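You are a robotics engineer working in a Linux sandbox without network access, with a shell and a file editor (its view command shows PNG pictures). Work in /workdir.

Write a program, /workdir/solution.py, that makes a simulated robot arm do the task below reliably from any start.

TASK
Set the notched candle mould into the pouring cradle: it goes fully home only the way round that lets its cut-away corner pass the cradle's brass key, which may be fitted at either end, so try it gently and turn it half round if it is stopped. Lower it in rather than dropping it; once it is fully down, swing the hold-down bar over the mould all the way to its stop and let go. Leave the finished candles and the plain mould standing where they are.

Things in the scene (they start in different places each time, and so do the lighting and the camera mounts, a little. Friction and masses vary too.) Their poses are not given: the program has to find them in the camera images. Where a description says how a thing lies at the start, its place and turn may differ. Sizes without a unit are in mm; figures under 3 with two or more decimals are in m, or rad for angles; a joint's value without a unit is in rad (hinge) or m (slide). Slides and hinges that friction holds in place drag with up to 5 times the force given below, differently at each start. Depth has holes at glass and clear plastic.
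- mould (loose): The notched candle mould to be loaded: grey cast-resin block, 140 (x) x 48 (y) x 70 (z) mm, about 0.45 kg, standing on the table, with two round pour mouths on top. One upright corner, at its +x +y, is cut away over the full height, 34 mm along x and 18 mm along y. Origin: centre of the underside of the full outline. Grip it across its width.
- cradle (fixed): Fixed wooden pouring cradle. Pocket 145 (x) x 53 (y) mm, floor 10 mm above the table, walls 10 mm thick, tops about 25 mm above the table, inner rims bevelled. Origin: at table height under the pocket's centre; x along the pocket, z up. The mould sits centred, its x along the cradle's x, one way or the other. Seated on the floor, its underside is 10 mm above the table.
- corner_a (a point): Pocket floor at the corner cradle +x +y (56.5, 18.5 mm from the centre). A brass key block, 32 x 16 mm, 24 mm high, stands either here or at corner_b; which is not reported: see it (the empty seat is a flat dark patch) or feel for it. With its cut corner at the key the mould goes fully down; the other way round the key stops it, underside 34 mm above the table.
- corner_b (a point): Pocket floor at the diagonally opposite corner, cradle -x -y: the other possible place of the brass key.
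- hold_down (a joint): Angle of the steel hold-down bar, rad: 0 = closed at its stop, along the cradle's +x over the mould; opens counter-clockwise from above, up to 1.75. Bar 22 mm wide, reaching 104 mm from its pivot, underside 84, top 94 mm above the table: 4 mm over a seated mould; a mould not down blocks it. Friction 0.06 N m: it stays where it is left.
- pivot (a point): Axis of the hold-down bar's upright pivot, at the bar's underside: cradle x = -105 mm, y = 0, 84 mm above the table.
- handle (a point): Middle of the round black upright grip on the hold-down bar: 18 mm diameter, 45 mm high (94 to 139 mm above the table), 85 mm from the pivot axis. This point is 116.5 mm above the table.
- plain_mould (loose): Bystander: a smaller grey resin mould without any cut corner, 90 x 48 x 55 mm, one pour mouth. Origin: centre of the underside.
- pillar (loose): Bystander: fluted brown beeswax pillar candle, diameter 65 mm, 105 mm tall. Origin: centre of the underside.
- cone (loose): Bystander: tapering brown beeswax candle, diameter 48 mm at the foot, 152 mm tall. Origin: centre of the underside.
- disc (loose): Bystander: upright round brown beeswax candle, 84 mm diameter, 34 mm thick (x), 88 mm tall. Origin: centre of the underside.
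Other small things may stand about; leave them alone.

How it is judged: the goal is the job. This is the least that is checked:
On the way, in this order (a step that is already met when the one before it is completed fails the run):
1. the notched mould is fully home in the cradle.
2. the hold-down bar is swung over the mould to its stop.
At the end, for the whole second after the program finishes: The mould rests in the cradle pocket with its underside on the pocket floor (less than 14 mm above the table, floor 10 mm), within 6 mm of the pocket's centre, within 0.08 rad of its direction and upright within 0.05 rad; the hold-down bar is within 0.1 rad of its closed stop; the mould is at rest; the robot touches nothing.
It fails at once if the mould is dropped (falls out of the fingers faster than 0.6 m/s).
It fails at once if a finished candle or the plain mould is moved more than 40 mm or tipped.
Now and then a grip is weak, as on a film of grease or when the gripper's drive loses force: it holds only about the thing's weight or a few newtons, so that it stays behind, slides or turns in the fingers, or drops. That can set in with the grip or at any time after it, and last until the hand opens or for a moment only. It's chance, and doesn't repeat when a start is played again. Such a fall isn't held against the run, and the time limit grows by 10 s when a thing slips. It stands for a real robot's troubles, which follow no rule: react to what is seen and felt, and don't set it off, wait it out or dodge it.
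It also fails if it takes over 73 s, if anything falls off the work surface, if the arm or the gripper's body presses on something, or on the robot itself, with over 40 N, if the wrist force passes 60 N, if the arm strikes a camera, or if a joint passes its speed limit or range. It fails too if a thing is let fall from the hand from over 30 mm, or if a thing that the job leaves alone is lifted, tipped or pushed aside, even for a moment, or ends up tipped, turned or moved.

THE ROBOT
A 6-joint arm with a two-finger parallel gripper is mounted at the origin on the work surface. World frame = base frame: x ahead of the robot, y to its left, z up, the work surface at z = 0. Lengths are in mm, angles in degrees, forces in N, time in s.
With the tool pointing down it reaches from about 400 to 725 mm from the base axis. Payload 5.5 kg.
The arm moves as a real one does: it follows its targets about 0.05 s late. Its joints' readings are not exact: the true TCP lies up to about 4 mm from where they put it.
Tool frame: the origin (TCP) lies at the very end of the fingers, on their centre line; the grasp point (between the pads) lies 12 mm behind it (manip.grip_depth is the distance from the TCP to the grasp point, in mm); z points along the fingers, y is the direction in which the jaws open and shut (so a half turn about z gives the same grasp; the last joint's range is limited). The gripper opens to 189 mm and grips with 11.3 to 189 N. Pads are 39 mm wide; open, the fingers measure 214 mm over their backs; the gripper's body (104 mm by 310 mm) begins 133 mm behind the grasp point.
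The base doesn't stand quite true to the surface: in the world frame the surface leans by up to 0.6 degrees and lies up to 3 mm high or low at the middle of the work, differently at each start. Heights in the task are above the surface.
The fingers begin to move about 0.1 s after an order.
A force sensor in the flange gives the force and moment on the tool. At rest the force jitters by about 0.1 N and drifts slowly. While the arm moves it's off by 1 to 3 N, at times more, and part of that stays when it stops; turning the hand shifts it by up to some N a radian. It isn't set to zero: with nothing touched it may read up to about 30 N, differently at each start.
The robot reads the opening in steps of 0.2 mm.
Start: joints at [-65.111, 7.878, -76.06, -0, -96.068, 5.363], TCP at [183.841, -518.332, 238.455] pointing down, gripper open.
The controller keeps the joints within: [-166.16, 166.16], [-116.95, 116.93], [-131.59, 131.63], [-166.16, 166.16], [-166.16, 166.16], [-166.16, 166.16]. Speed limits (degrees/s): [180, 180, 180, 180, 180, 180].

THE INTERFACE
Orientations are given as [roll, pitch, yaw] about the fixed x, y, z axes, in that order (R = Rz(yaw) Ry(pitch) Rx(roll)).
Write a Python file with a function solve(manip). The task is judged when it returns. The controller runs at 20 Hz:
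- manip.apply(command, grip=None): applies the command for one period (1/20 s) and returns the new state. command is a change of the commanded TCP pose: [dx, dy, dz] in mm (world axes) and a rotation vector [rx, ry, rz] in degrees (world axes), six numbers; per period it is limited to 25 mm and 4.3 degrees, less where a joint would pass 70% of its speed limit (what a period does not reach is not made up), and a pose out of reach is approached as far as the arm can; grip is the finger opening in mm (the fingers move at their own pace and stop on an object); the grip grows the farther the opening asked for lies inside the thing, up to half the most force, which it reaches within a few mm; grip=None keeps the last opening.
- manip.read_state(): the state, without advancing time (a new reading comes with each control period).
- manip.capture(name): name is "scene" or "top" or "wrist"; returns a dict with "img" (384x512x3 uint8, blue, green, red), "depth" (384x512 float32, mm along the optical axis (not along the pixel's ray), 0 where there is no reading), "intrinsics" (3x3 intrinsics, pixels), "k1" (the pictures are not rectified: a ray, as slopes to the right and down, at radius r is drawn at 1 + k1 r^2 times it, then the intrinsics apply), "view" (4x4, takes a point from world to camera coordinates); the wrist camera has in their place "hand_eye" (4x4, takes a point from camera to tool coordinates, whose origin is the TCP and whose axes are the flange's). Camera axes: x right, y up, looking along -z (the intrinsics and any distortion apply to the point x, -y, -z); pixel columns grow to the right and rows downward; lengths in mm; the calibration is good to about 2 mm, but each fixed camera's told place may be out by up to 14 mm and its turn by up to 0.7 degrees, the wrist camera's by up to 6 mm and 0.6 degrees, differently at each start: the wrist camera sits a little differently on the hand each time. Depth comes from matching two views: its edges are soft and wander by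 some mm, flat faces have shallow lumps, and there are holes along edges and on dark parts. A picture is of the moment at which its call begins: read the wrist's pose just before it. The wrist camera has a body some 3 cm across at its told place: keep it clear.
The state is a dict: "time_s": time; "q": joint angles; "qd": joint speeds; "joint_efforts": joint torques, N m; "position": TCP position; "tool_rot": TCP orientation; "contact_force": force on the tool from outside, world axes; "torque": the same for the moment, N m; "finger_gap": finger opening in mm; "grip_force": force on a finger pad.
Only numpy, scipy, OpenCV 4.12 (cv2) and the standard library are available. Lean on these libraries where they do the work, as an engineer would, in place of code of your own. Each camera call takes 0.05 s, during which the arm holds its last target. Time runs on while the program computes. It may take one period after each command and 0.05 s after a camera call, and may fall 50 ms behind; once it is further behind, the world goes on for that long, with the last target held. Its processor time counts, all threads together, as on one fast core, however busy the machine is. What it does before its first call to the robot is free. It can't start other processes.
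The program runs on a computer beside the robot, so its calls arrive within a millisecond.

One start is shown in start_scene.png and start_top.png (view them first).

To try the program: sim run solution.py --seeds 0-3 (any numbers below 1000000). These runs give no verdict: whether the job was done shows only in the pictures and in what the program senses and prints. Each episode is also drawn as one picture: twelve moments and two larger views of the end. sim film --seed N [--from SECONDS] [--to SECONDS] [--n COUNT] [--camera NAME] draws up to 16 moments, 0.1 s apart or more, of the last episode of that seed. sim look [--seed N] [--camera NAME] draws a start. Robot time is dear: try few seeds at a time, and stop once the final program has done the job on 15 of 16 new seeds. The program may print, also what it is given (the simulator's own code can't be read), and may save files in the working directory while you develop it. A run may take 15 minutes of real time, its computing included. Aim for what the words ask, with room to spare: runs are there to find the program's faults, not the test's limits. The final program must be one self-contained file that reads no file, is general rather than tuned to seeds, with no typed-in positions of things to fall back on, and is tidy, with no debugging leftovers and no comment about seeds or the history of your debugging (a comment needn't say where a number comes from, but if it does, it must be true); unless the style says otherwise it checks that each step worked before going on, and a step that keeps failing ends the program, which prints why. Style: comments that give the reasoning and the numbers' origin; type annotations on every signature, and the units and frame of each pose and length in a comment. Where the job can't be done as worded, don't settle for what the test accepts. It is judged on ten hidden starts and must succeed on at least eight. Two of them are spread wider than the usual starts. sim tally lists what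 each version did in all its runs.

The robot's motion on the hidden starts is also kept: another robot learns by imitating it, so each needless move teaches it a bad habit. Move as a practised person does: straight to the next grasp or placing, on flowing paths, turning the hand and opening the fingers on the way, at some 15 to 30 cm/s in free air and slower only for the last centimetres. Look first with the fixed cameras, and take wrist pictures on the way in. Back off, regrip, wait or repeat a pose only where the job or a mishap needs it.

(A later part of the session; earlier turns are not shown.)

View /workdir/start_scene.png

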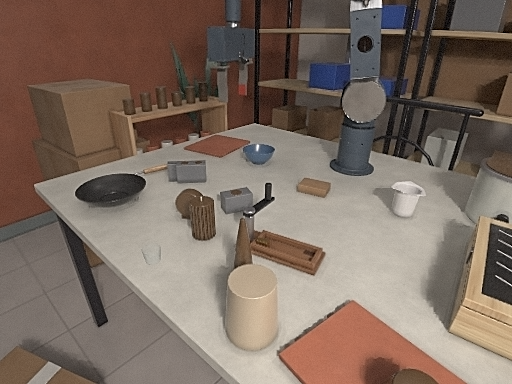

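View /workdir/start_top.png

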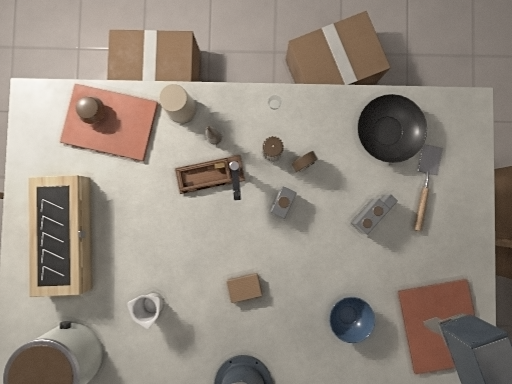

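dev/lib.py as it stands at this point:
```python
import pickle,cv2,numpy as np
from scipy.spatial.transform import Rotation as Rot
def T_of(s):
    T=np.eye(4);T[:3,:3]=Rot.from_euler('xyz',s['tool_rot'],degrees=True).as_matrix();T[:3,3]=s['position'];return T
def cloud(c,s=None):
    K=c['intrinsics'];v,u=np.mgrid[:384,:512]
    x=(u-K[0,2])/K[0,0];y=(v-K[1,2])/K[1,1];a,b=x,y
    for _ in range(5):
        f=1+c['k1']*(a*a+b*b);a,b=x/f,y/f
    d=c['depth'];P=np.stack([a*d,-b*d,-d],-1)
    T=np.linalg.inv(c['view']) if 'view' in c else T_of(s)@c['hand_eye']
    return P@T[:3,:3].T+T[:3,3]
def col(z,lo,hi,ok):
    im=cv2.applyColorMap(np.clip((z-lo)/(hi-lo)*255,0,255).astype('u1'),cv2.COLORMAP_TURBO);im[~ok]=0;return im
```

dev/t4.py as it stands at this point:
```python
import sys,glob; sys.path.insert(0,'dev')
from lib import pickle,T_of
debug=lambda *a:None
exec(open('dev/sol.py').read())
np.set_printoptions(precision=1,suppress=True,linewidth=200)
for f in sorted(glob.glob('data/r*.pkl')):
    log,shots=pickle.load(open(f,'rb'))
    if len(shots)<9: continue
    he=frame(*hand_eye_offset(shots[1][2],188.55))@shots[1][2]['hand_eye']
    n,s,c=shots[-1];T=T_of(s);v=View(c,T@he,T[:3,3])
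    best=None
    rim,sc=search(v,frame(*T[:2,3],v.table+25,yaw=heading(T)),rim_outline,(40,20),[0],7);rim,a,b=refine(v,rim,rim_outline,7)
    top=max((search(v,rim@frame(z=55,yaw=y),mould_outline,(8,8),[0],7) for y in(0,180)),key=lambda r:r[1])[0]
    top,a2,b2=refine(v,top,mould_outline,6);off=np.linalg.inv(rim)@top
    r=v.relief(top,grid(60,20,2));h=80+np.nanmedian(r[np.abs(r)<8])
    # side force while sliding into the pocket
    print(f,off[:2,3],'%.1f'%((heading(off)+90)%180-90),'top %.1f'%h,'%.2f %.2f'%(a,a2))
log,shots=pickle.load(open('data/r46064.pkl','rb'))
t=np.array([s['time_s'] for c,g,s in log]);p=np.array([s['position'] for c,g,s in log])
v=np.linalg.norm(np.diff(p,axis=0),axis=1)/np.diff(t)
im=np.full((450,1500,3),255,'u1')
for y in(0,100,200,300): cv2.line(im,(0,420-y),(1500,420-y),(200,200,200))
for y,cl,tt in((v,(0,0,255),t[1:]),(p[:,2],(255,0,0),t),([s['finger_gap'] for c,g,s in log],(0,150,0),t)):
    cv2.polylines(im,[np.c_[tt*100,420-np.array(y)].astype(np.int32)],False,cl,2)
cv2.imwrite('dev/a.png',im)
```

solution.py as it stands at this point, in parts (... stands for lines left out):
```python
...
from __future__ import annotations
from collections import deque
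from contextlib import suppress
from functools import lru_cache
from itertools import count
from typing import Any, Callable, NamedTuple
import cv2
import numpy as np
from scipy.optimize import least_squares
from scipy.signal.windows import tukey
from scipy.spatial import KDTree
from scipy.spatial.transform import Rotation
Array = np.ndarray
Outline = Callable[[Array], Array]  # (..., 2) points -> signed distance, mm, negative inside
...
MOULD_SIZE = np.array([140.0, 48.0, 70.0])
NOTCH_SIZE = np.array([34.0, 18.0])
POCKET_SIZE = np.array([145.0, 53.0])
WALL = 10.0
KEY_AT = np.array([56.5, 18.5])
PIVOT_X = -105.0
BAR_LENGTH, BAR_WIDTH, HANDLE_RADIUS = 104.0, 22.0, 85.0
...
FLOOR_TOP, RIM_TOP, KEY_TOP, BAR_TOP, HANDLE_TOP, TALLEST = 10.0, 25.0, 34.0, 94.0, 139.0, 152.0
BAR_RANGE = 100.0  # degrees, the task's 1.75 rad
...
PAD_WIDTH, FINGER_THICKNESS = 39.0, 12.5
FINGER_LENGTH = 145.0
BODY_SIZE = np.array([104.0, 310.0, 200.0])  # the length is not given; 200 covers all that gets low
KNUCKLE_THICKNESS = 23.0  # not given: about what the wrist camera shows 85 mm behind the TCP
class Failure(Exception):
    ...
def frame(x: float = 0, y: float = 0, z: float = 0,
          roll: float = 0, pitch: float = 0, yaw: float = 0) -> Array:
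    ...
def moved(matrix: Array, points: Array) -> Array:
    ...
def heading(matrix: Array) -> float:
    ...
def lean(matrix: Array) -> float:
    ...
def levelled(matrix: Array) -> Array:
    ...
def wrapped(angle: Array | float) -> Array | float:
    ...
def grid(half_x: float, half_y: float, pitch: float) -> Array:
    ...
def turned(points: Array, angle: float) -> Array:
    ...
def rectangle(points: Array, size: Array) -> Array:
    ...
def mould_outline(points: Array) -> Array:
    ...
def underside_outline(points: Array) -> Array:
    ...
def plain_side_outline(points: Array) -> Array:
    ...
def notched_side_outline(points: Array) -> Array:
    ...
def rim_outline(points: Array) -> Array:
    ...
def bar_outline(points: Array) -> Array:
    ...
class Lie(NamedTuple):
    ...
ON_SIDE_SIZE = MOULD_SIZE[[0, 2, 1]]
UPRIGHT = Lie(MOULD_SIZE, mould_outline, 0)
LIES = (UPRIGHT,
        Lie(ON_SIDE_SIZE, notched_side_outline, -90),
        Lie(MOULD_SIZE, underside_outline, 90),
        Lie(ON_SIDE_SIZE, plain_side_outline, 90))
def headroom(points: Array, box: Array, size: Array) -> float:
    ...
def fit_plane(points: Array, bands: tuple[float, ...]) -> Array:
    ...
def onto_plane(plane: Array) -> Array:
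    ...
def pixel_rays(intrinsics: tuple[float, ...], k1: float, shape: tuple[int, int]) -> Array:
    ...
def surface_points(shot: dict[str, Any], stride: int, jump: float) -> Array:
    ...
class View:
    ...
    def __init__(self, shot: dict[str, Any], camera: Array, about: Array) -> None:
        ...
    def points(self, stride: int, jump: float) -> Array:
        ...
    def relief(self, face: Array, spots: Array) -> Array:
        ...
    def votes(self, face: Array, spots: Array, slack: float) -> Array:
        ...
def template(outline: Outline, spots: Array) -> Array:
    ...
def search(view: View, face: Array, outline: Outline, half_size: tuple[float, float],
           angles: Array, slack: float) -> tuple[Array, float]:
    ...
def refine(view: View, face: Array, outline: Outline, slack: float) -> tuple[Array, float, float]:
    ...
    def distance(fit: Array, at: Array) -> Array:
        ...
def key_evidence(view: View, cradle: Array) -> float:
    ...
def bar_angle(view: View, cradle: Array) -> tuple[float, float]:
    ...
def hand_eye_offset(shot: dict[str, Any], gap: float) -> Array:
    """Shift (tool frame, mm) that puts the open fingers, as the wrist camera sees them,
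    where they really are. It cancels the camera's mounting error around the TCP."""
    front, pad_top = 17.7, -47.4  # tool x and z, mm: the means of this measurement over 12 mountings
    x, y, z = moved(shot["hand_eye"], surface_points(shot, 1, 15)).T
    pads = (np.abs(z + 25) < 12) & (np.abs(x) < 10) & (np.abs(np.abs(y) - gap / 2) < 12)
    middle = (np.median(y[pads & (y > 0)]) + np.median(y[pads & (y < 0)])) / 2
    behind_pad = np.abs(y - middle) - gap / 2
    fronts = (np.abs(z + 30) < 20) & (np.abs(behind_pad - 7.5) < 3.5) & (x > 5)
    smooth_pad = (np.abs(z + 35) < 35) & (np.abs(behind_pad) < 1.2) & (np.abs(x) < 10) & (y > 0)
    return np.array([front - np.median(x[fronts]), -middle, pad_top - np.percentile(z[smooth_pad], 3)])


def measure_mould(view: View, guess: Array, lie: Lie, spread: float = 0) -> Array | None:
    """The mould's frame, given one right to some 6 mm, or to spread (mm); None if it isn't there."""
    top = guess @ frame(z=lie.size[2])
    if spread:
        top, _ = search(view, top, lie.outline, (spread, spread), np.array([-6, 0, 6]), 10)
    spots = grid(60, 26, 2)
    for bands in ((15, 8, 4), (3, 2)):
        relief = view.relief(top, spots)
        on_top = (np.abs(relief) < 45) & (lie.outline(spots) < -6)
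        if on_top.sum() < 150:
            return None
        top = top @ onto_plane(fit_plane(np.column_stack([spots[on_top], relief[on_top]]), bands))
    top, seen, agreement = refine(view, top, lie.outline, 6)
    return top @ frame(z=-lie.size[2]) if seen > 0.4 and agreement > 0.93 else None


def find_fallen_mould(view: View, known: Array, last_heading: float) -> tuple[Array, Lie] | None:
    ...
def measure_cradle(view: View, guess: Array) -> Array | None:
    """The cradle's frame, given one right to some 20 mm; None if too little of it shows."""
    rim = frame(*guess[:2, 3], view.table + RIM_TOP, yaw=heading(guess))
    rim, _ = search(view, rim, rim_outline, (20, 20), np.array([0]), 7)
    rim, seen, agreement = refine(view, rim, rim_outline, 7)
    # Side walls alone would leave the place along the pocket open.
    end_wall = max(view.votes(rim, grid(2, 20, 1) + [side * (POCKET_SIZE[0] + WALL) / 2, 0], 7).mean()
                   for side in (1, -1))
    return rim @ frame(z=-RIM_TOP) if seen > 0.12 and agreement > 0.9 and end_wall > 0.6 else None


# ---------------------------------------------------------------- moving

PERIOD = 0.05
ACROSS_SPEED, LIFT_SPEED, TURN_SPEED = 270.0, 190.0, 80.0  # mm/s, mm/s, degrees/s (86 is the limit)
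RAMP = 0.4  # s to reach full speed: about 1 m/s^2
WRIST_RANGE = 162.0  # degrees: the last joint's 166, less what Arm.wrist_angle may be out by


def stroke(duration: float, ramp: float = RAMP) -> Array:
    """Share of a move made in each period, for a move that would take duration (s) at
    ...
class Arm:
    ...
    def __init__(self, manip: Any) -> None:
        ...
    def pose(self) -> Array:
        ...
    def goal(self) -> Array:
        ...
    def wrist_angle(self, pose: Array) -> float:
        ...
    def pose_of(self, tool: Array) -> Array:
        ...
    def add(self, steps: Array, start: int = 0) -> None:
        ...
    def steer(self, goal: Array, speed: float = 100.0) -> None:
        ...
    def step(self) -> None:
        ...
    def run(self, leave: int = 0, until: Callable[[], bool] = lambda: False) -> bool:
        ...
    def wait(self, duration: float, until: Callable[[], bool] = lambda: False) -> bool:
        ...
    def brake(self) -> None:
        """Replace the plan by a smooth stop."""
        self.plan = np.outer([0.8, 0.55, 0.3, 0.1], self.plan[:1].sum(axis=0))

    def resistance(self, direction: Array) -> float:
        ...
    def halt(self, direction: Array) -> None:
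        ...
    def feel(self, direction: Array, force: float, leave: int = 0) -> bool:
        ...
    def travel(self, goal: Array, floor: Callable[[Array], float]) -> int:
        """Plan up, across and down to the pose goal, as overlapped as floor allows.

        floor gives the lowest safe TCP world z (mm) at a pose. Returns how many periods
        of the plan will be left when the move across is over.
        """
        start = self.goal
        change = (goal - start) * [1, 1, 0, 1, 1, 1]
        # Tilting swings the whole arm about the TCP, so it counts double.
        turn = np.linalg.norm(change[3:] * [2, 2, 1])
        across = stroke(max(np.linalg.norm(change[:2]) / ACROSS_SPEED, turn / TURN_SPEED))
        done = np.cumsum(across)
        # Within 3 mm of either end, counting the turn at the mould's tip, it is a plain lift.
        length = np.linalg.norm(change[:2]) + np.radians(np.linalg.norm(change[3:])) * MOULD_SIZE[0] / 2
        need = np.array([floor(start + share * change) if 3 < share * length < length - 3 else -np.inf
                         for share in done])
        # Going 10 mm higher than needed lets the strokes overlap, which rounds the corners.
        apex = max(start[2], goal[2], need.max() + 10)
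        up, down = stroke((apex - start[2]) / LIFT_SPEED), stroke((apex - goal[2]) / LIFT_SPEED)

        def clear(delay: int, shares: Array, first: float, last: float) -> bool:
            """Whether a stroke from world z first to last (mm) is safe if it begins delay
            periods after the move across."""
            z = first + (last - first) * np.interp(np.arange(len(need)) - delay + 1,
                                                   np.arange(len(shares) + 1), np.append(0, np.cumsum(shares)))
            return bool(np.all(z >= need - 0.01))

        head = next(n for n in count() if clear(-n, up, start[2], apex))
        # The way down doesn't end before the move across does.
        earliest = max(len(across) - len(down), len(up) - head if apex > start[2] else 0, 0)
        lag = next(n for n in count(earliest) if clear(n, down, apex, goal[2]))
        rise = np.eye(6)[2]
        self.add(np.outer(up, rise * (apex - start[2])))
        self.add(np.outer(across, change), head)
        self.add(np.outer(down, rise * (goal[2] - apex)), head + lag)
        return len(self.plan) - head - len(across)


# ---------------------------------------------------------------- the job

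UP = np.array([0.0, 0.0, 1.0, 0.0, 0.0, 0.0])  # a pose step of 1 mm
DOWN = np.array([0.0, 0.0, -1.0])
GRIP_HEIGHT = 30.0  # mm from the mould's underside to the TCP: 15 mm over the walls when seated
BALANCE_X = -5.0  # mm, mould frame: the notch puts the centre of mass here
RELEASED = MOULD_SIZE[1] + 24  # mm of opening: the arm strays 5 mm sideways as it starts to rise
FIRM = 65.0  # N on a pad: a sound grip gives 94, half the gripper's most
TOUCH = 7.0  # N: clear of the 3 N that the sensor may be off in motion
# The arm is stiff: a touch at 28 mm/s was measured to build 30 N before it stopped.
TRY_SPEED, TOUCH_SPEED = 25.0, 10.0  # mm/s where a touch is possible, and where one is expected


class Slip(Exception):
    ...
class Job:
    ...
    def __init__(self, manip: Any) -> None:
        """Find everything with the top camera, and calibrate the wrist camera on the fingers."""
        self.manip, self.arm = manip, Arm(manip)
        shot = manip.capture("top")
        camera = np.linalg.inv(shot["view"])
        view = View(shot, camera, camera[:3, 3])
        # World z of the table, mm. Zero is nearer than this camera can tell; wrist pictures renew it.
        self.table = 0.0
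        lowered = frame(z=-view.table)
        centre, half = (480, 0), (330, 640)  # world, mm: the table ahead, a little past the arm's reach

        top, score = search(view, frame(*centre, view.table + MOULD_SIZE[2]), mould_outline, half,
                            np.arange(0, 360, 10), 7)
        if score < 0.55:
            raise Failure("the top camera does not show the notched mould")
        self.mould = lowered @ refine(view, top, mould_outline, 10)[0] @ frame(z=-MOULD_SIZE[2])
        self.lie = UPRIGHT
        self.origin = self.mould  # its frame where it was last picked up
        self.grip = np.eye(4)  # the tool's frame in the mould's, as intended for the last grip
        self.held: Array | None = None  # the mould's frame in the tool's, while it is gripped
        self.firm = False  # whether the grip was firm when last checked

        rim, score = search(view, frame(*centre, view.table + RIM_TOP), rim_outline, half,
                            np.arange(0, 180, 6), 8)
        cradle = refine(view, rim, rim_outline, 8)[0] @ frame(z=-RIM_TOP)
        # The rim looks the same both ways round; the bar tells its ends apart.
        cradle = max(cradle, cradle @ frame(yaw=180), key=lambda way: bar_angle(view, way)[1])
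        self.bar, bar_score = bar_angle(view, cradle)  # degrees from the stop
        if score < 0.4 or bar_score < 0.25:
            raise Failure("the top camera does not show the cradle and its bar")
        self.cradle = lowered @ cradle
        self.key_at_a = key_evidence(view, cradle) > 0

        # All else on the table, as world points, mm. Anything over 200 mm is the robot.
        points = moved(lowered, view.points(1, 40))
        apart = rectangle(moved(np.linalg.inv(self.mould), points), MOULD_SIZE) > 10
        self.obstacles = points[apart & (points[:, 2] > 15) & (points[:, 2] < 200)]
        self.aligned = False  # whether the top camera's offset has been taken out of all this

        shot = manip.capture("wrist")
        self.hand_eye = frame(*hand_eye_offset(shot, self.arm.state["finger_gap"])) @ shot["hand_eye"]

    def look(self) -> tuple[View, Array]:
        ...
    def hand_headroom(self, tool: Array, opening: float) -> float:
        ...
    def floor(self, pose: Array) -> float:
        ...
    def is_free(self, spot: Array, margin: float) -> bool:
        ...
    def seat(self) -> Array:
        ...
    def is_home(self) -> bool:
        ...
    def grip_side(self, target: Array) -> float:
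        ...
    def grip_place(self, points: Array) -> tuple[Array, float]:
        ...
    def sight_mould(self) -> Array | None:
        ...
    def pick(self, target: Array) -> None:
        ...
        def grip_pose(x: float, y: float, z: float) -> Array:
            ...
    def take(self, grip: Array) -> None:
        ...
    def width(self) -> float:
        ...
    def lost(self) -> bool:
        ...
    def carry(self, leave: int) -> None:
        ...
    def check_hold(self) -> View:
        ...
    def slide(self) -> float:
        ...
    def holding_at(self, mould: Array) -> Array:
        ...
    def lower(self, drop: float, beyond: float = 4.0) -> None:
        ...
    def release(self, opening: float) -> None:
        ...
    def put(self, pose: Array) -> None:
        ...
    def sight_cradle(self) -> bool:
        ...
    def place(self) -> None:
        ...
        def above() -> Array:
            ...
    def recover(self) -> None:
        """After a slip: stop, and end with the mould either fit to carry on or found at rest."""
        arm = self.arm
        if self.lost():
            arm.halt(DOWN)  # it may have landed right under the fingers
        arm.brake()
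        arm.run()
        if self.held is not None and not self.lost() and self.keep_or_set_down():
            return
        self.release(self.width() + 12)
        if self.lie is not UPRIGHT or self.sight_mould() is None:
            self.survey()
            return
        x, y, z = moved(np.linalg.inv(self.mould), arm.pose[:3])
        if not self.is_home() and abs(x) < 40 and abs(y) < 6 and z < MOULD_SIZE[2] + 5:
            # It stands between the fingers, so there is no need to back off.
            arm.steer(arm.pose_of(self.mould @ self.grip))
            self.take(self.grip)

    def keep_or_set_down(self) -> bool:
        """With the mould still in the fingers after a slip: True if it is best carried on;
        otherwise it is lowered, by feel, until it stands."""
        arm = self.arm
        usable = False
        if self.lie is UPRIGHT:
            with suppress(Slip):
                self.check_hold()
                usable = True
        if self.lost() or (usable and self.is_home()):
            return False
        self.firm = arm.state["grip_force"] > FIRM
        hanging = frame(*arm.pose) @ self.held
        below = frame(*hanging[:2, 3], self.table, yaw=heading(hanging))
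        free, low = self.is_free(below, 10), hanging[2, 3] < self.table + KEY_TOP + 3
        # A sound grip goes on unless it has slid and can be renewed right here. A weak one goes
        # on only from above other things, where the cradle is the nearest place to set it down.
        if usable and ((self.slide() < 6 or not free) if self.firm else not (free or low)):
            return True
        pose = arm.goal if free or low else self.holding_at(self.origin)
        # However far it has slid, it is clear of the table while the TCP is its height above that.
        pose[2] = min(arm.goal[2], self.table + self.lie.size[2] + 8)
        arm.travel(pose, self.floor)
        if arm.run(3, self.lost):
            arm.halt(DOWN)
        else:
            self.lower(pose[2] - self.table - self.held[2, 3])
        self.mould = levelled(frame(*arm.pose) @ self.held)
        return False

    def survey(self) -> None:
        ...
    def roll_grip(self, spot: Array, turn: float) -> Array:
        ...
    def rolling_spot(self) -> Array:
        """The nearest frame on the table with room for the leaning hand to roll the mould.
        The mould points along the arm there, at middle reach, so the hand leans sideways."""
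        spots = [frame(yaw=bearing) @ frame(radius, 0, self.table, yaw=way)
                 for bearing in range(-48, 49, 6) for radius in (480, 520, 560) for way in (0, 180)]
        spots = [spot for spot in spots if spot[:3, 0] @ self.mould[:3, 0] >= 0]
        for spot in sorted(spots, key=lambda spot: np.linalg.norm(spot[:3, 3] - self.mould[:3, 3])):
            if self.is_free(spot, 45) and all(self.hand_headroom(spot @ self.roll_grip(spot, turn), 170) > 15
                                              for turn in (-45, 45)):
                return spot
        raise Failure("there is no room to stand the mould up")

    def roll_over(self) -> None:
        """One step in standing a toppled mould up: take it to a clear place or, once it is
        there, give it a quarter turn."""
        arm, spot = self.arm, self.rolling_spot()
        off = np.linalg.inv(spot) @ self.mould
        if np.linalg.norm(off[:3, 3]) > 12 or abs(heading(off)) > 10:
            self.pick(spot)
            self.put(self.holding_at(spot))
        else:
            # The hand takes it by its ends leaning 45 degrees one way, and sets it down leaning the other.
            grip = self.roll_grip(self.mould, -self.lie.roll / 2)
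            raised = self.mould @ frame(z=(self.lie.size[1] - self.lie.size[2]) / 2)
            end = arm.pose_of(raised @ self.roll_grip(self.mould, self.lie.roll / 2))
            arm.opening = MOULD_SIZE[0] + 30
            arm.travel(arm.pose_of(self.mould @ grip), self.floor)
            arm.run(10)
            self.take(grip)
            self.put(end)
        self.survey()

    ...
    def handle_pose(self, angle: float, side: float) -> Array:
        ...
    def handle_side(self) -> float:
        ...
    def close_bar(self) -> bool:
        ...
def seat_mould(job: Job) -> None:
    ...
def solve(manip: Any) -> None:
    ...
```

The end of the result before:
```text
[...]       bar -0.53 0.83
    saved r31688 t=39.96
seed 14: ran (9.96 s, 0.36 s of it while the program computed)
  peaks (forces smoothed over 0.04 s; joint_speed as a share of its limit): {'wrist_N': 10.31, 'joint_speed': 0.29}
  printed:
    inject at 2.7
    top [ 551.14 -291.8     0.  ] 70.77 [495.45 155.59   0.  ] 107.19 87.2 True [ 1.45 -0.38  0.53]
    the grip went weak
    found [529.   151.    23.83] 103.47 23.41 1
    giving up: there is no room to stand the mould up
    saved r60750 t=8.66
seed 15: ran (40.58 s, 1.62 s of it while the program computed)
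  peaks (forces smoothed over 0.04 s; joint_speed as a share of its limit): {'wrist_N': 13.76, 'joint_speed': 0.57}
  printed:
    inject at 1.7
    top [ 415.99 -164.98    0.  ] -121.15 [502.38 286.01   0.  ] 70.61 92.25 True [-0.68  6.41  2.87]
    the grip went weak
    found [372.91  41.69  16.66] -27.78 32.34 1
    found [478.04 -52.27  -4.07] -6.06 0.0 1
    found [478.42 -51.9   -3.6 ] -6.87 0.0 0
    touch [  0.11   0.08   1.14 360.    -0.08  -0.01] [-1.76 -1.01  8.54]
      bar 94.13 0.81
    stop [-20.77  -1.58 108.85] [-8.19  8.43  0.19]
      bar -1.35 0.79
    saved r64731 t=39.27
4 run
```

```bash
cd /workdir; sim film --seed 11 --from 5.5 --to 6.2 --n 8 --camera scene; sim film --seed 11 --from 5.5 --to 6.2 --n 8 --camera wrist; ls -t pics | head -8; python3 - <<'E'
import cv2,glob,os,numpy as np
a,b=[cv2.imread(f) for f in sorted(glob.glob('pics/part_*_11.png'),key=os.path.getmtime)[-2:]]
c=cv2.imread(sorted(glob.glob('pics/film_*_14.png'),key=os.path.getmtime)[-1])[675:]
print(a.shape,b.shape)
w=1600
cv2.imwrite('dev/b.png',np.vstack([cv2.resize(x,(w,x.shape[0]*w//x.shape[1])) for x in (a,b,c)]))
E
```

View /workdir/dev/b.png

```text
picture: /workdir/pics/part_3_11.png
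picture: /workdir/pics/part_4_11.png
part_4_11.png
part_3_11.png
film_43_15.png
film_43_14.png
film_43_12.png
film_43_11.png
film_39_23.png
film_39_22.png
(900, 1200, 3) (900, 1200, 3)
```

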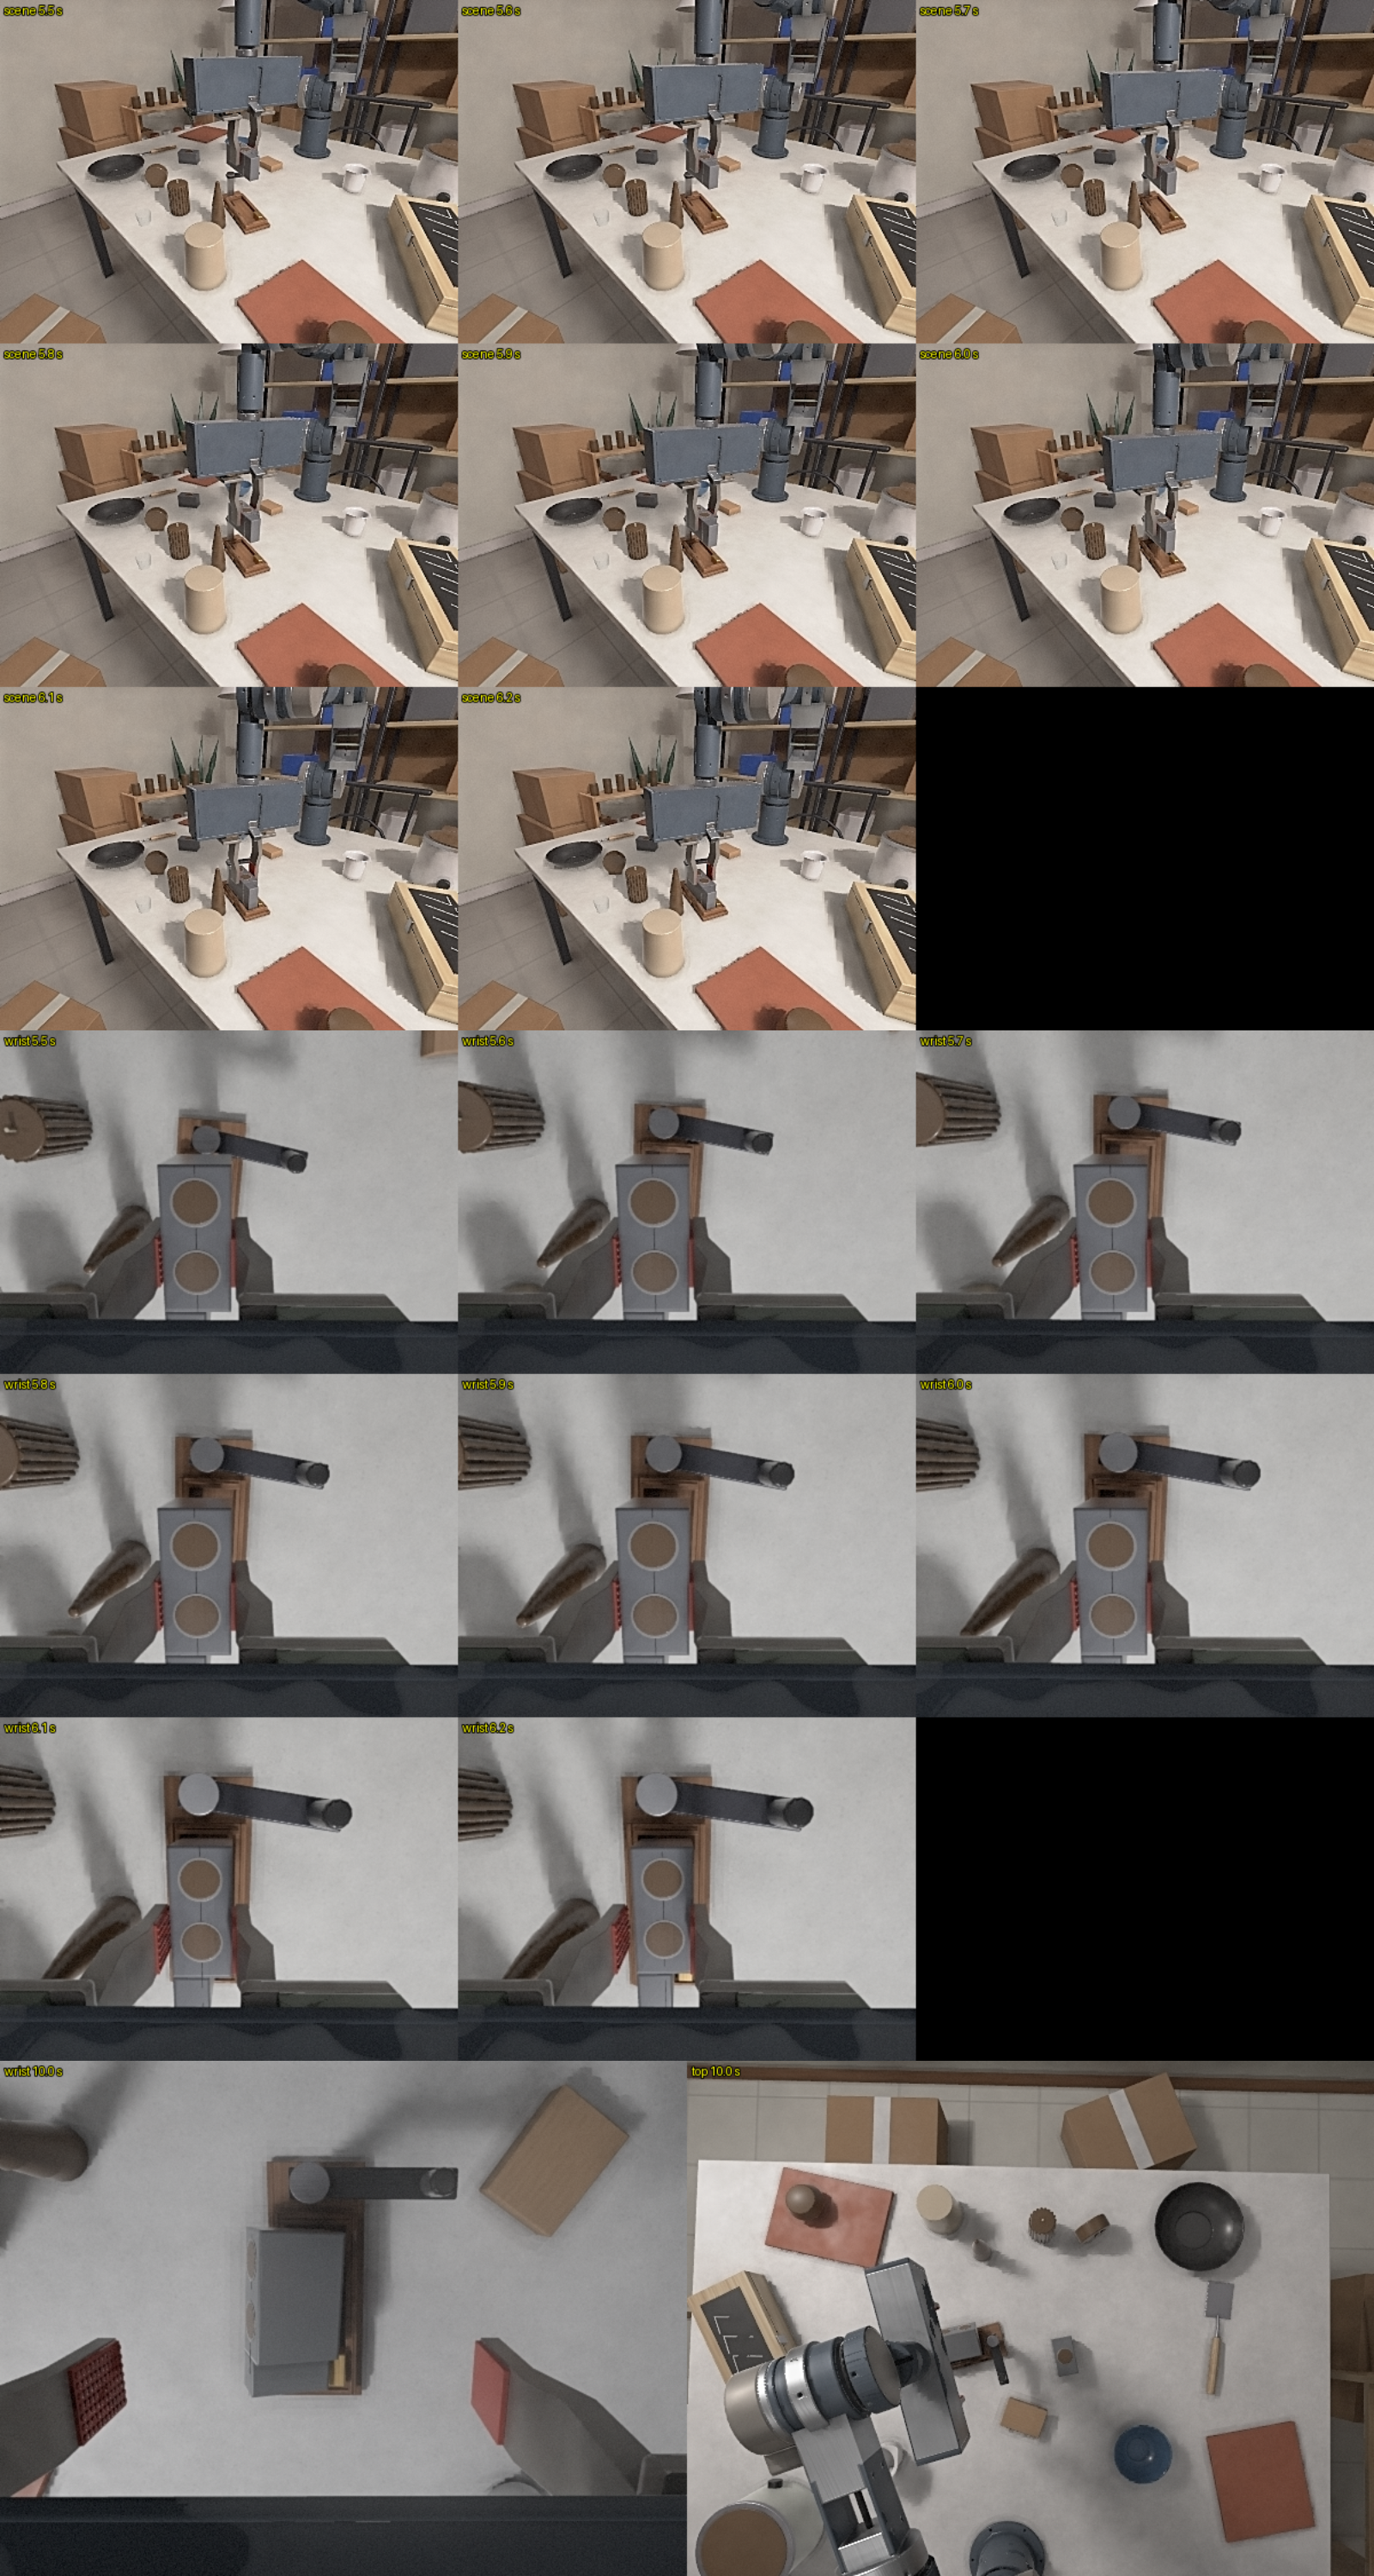

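```bash
cd /workdir; python3 - <<'E'
s=open('dev/sol.py').read()
def rep(a,b,n=1):
    global s
    assert s.count(a)==n,(s.count(a),a)
    s=s.replace(a,b)
rep('''        """Replace the plan by a smooth stop."""
        self.plan = np.outer([0.8, 0.55, 0.3, 0.1], self.plan[:1].sum(axis=0))
''','''        """Come to a smooth stop, except that a descent ends at once: what has slipped may
        land right under the fingers."""
        self.plan = np.outer([0.8, 0.55, 0.3, 0.1], self.plan[:1].sum(axis=0))
        self.plan[:, 2] = np.maximum(self.plan[:, 2], 0)
        self.plan[0, 2] += max(self.pose[2] - self.command[2], 0)
        self.run()
''')
rep('''        if self.lost():
            arm.halt(DOWN)  # it may have landed right under the fingers
        arm.brake()
        arm.run()
''','''        arm.brake()
''')
rep('''        if arm.run(3, self.lost):
            arm.halt(DOWN)
''','''        if arm.run(3, self.lost):
            arm.brake()
''')
rep('''for bearing in range(-48, 49, 6) for radius in (480, 520, 560) for way in (0, 180)]''','''for bearing in range(-64, 65, 4) for radius in (450, 490, 530, 570, 610) for way in (0, 180)]''')
rep('''            if self.is_free(spot, 45) and all(self.hand_headroom(spot @ self.roll_grip(spot, turn), 170) > 15
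                                              for turn in (-45, 45)):''','''            hands = (spot @ self.roll_grip(spot, turn) for turn in (-45, 45))
            if self.is_free(spot, 40) and all(self.hand_headroom(hand, END_OPENING) > 8 for hand in hands):''')
rep("arm.opening = MOULD_SIZE[0] + 30","arm.opening = END_OPENING")
rep("FIRM = 65.0","END_OPENING = MOULD_SIZE[0] + 30  # mm of opening to take a toppled mould by its ends\nFIRM = 65.0")
rep('''        off = np.linalg.inv(spot) @ self.mould
        if np.linalg.norm(off[:3, 3]) > 12 or abs(heading(off)) > 10:''','''        off = np.linalg.inv(spot) @ self.mould
        if np.linalg.norm(off[:3, 3]) > 12 or abs(heading(off)) > 10 or lean(off) > 0:''')
s=s.replace("or lean(off) > 0:","or lean(off) > 1:")
rep("        rise = np.eye(6)[2]\n","")
rep("rise * (apex","UP * (apex");rep("rise * (goal","UP * (goal")
rep('''UP = np.array([0.0, 0.0, 1.0, 0.0, 0.0, 0.0])  # a pose step of 1 mm
DOWN = np.array([0.0, 0.0, -1.0])
''','')
rep('''PERIOD = 0.05
''','''PERIOD = 0.05  # s
UP = np.array([0.0, 0.0, 1.0, 0.0, 0.0, 0.0])  # a pose step of 1 mm
DOWN = np.array([0.0, 0.0, -1.0])  # a world direction
''')
rep('''    pads = (np.abs(z + 25)''','''    # Each window lies well inside the face it is to catch, whatever the mounting error:
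    # the pads' inner faces give y, the fingers' front faces x, and one pad's upper edge z.
    pads = (np.abs(z + 25)''')
rep('''    return top @ frame(z=-lie.size[2]) if seen > 0.4''','''    # A true fit agrees almost everywhere; the fingers may hide half of the face.
    return top @ frame(z=-lie.size[2]) if seen > 0.4''')
rep('''    return rim @ frame(z=-RIM_TOP) if seen > 0.12''','''    # One end wall alone is a sixth of the rim.
    return rim @ frame(z=-RIM_TOP) if seen > 0.12''')
rep('''        if score < 0.55:
''','''        if score < 0.55:  # a true match scores about 0.8
''')
rep('''        if score < 0.4 or bar_score < 0.25:
''','''        if score < 0.4 or bar_score < 0.25:  # true matches score about 0.65 and 0.6
''')
open('dev/sol.py','w').write(s)
open('solution.py','w').write(''.join(l for l in s.splitlines(True) if '#DBG' not in l))
E
cat > dev/t5.py <<'E'
import sys,glob,time; sys.path.insert(0,'dev')
from lib import pickle
sys.path.insert(0,'.')
from solution import *
for f in sorted(glob.glob('data/r*.pkl')):
    log,shots=pickle.load(open(f,'rb'))
    class M:
        def read_state(s): return shots[0][1]
        def capture(s,n): return [c for k,_,c in shots if k==n][0]
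    j=Job(M());j.lie=LIES[1];j.mould=j.cradle.copy();t=time.process_time()
    try: r=j.rolling_spot()[:2,3].round()
    except Failure: r=None
    print(f,j.cradle[:2,3].round(),r,'%.2f'%(time.process_time()-t))
E
OMP_NUM_THREADS=1 OPENBLAS_NUM_THREADS=1 python3 dev/t5.py;  (cat dev/sol.py dev/tail.py dev/inj.py; echo "DELAYS=[1.0,1.7,2.4,2.7];DUR=0.4") > dev/run.py; sim run dev/run.py --seeds 11,14 | grep -v -E "drawn|  look| held|cradle 0"
```

```text
data/r0.pkl [538. 295.] [570.   0.] 0.05
data/r1.pkl [572. 301.] [ 539. -286.] 0.06
data/r1059.pkl [642. 110.] [ 536. -195.] 0.12
data/r12433.pkl [636. 185.] [ 448. -199.] 0.09
data/r17392.pkl [642. 180.] [ 548. -157.] 0.09
data/r1779.pkl [525. 188.] None 0.05
data/r2.pkl [680. 163.] [ 536. -195.] 0.10
data/r23295.pkl [502. 286.] [489. -34.] 0.06
data/r24271.pkl [613. 287.] [529. -37.] 0.07
data/r26005.pkl [542. 299.] [530.   0.] 0.04
data/r3.pkl [538. 208.] [ 471. -135.] 0.10
data/r31688.pkl [505. 369.] [564.  79.] 0.06
data/r32722.pkl [577. 165.] [ 460. -168.] 0.09
data/r33543.pkl [539. 199.] [ 484. -216.] 0.04
data/r35598.pkl [603. 234.] [564. -79.] 0.08
data/r36581.pkl [580. 214.] None 0.09
data/r39873.pkl [520. 192.] None 0.10
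data/r41800.pkl [634. 208.] [ 548. -157.] 0.11
data/r446.pkl [626. 172.] [ 433. -124.] 0.08
data/r46064.pkl [478. 354.] [604.  85.] 0.06
data/r4641.pkl [642. 180.] [ 548. -157.] 0.09
data/r52731.pkl [485. 223.] [ 509. -146.] 0.07
data/r52739.pkl [577. 165.] [ 460. -168.] 0.09
data/r52952.pkl [584. 215.] [ 471. -135.] 0.10
data/r5585.pkl [495. 156.] [ 397. -211.] 0.05
data/r60750.pkl [495. 156.] [ 397. -211.] 0.05
data/r64731.pkl [502. 286.] [489. -34.] 0.06
data/r64762.pkl [577. 298.] [570.   0.] 0.05
seed 11: ran (14.74 s, 0.54 s of it while the program computed)
  peaks (forces smoothed over 0.04 s; joint_speed as a share of its limit): {'wrist_N': 12.37, 'joint_speed': 0.44}
  printed:
    inject at 2.4
    top [ 471.07 -190.22    0.  ] 110.44 [642.19 109.78   0.  ] 70.06 82.11 True [ 3.58 -1.85 -1.02]
      mould (array([ 477.52, -191.95,   -4.67]), 108.62037524077857, 0.3171558830427684)
      grip [-5.  0. 30.] 10.0
      mould (array([ 477.92, -192.02,   -4.76]), 108.95350971215298, 0.3738405080463132)
      grip [-5.  0. 30.] 10.0
    the grip went weak
      mould None
    found [650.14 108.85   5.15] 70.26 0.0 0
      bar 85.04 0.78
    stop [-20.27  -0.97 108.65] [-7.71  6.71  2.04]
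      bar -0.14 0.8
    saved r1758 t=13.44
seed 14: ran (58.58 s, 1.97 s of it while the program computed)
  peaks (forces smoothed over 0.04 s; joint_speed as a share of its limit): {'wrist_N': 19.28, 'joint_speed': 0.58}
  printed:
    inject at 2.7
    top [ 551.14 -291.8     0.  ] 70.77 [495.45 155.59   0.  ] 107.19 87.2 True [ 1.31 -0.39  0.54]
      mould (array([ 552.55, -308.56,    0.65]), 69.63294918350387, 0.35479481440205796)
      grip [-5.  0. 30.] 10.0
      mould (array([ 553.39, -308.49,    0.62]), 69.52695820076985, 0.2516962339561103)
      grip [-5.  0. 30.] 10.0
    the grip went weak
      mould None
    found [599.64 175.49  -1.53] 107.78 0.0 2
      mould (array([600.51, 176.39,  -1.3 ]), 107.36041632068135, 0.34209529730271276)
      grip [-5.  0. 30.] 10.0
      mould (array([600.72, 177.02,  -1.27]), 107.58276021934435, 0.1283984144033916)
      grip [-5.  0. 30.] 10.0
    found [ 397.72 -211.22   -0.75] 151.79 0.0 2
    found [ 398.47 -210.35   -0.63] 150.67 0.0 3
      mould (array([ 397.64, -210.29,   -0.69]), 151.44953612766355, 0.1249202937899747)
      grip [-5.  0. 18.] 10.0
      mould (array([ 397.6 , -210.09,   -0.73]), 151.2178273626798, 0.08355628497241539)
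      grip [-5.  0. 18.] 10.0
    found [ 538.58 -286.18    0.35] 151.63 0.0 3
    found [ 538.81 -286.73    0.84] 151.29 0.0 0
      mould (array([ 538.9 , -285.6 ,    0.61]), 150.88356237008043, 0.29296344588483697)
      grip [-5.  0. 30.] 10.0
      mould (array([ 538.63, -285.49,    0.57]), 151.16207632526542, 0.3683926632757843)
      grip [-5.  0. 30.] 10.0
    touch [ 0.09 -0.21  0.22  0.   -0.05 -0.  ] [-3.14  0.16 14.49]
      bar 91.85 0.76
    stop [-20.64  -0.89 108.6 ] [-9.19 -8.91  6.63]
      bar -0.3 0.82
    saved r8943 t=57.27
2 run
```

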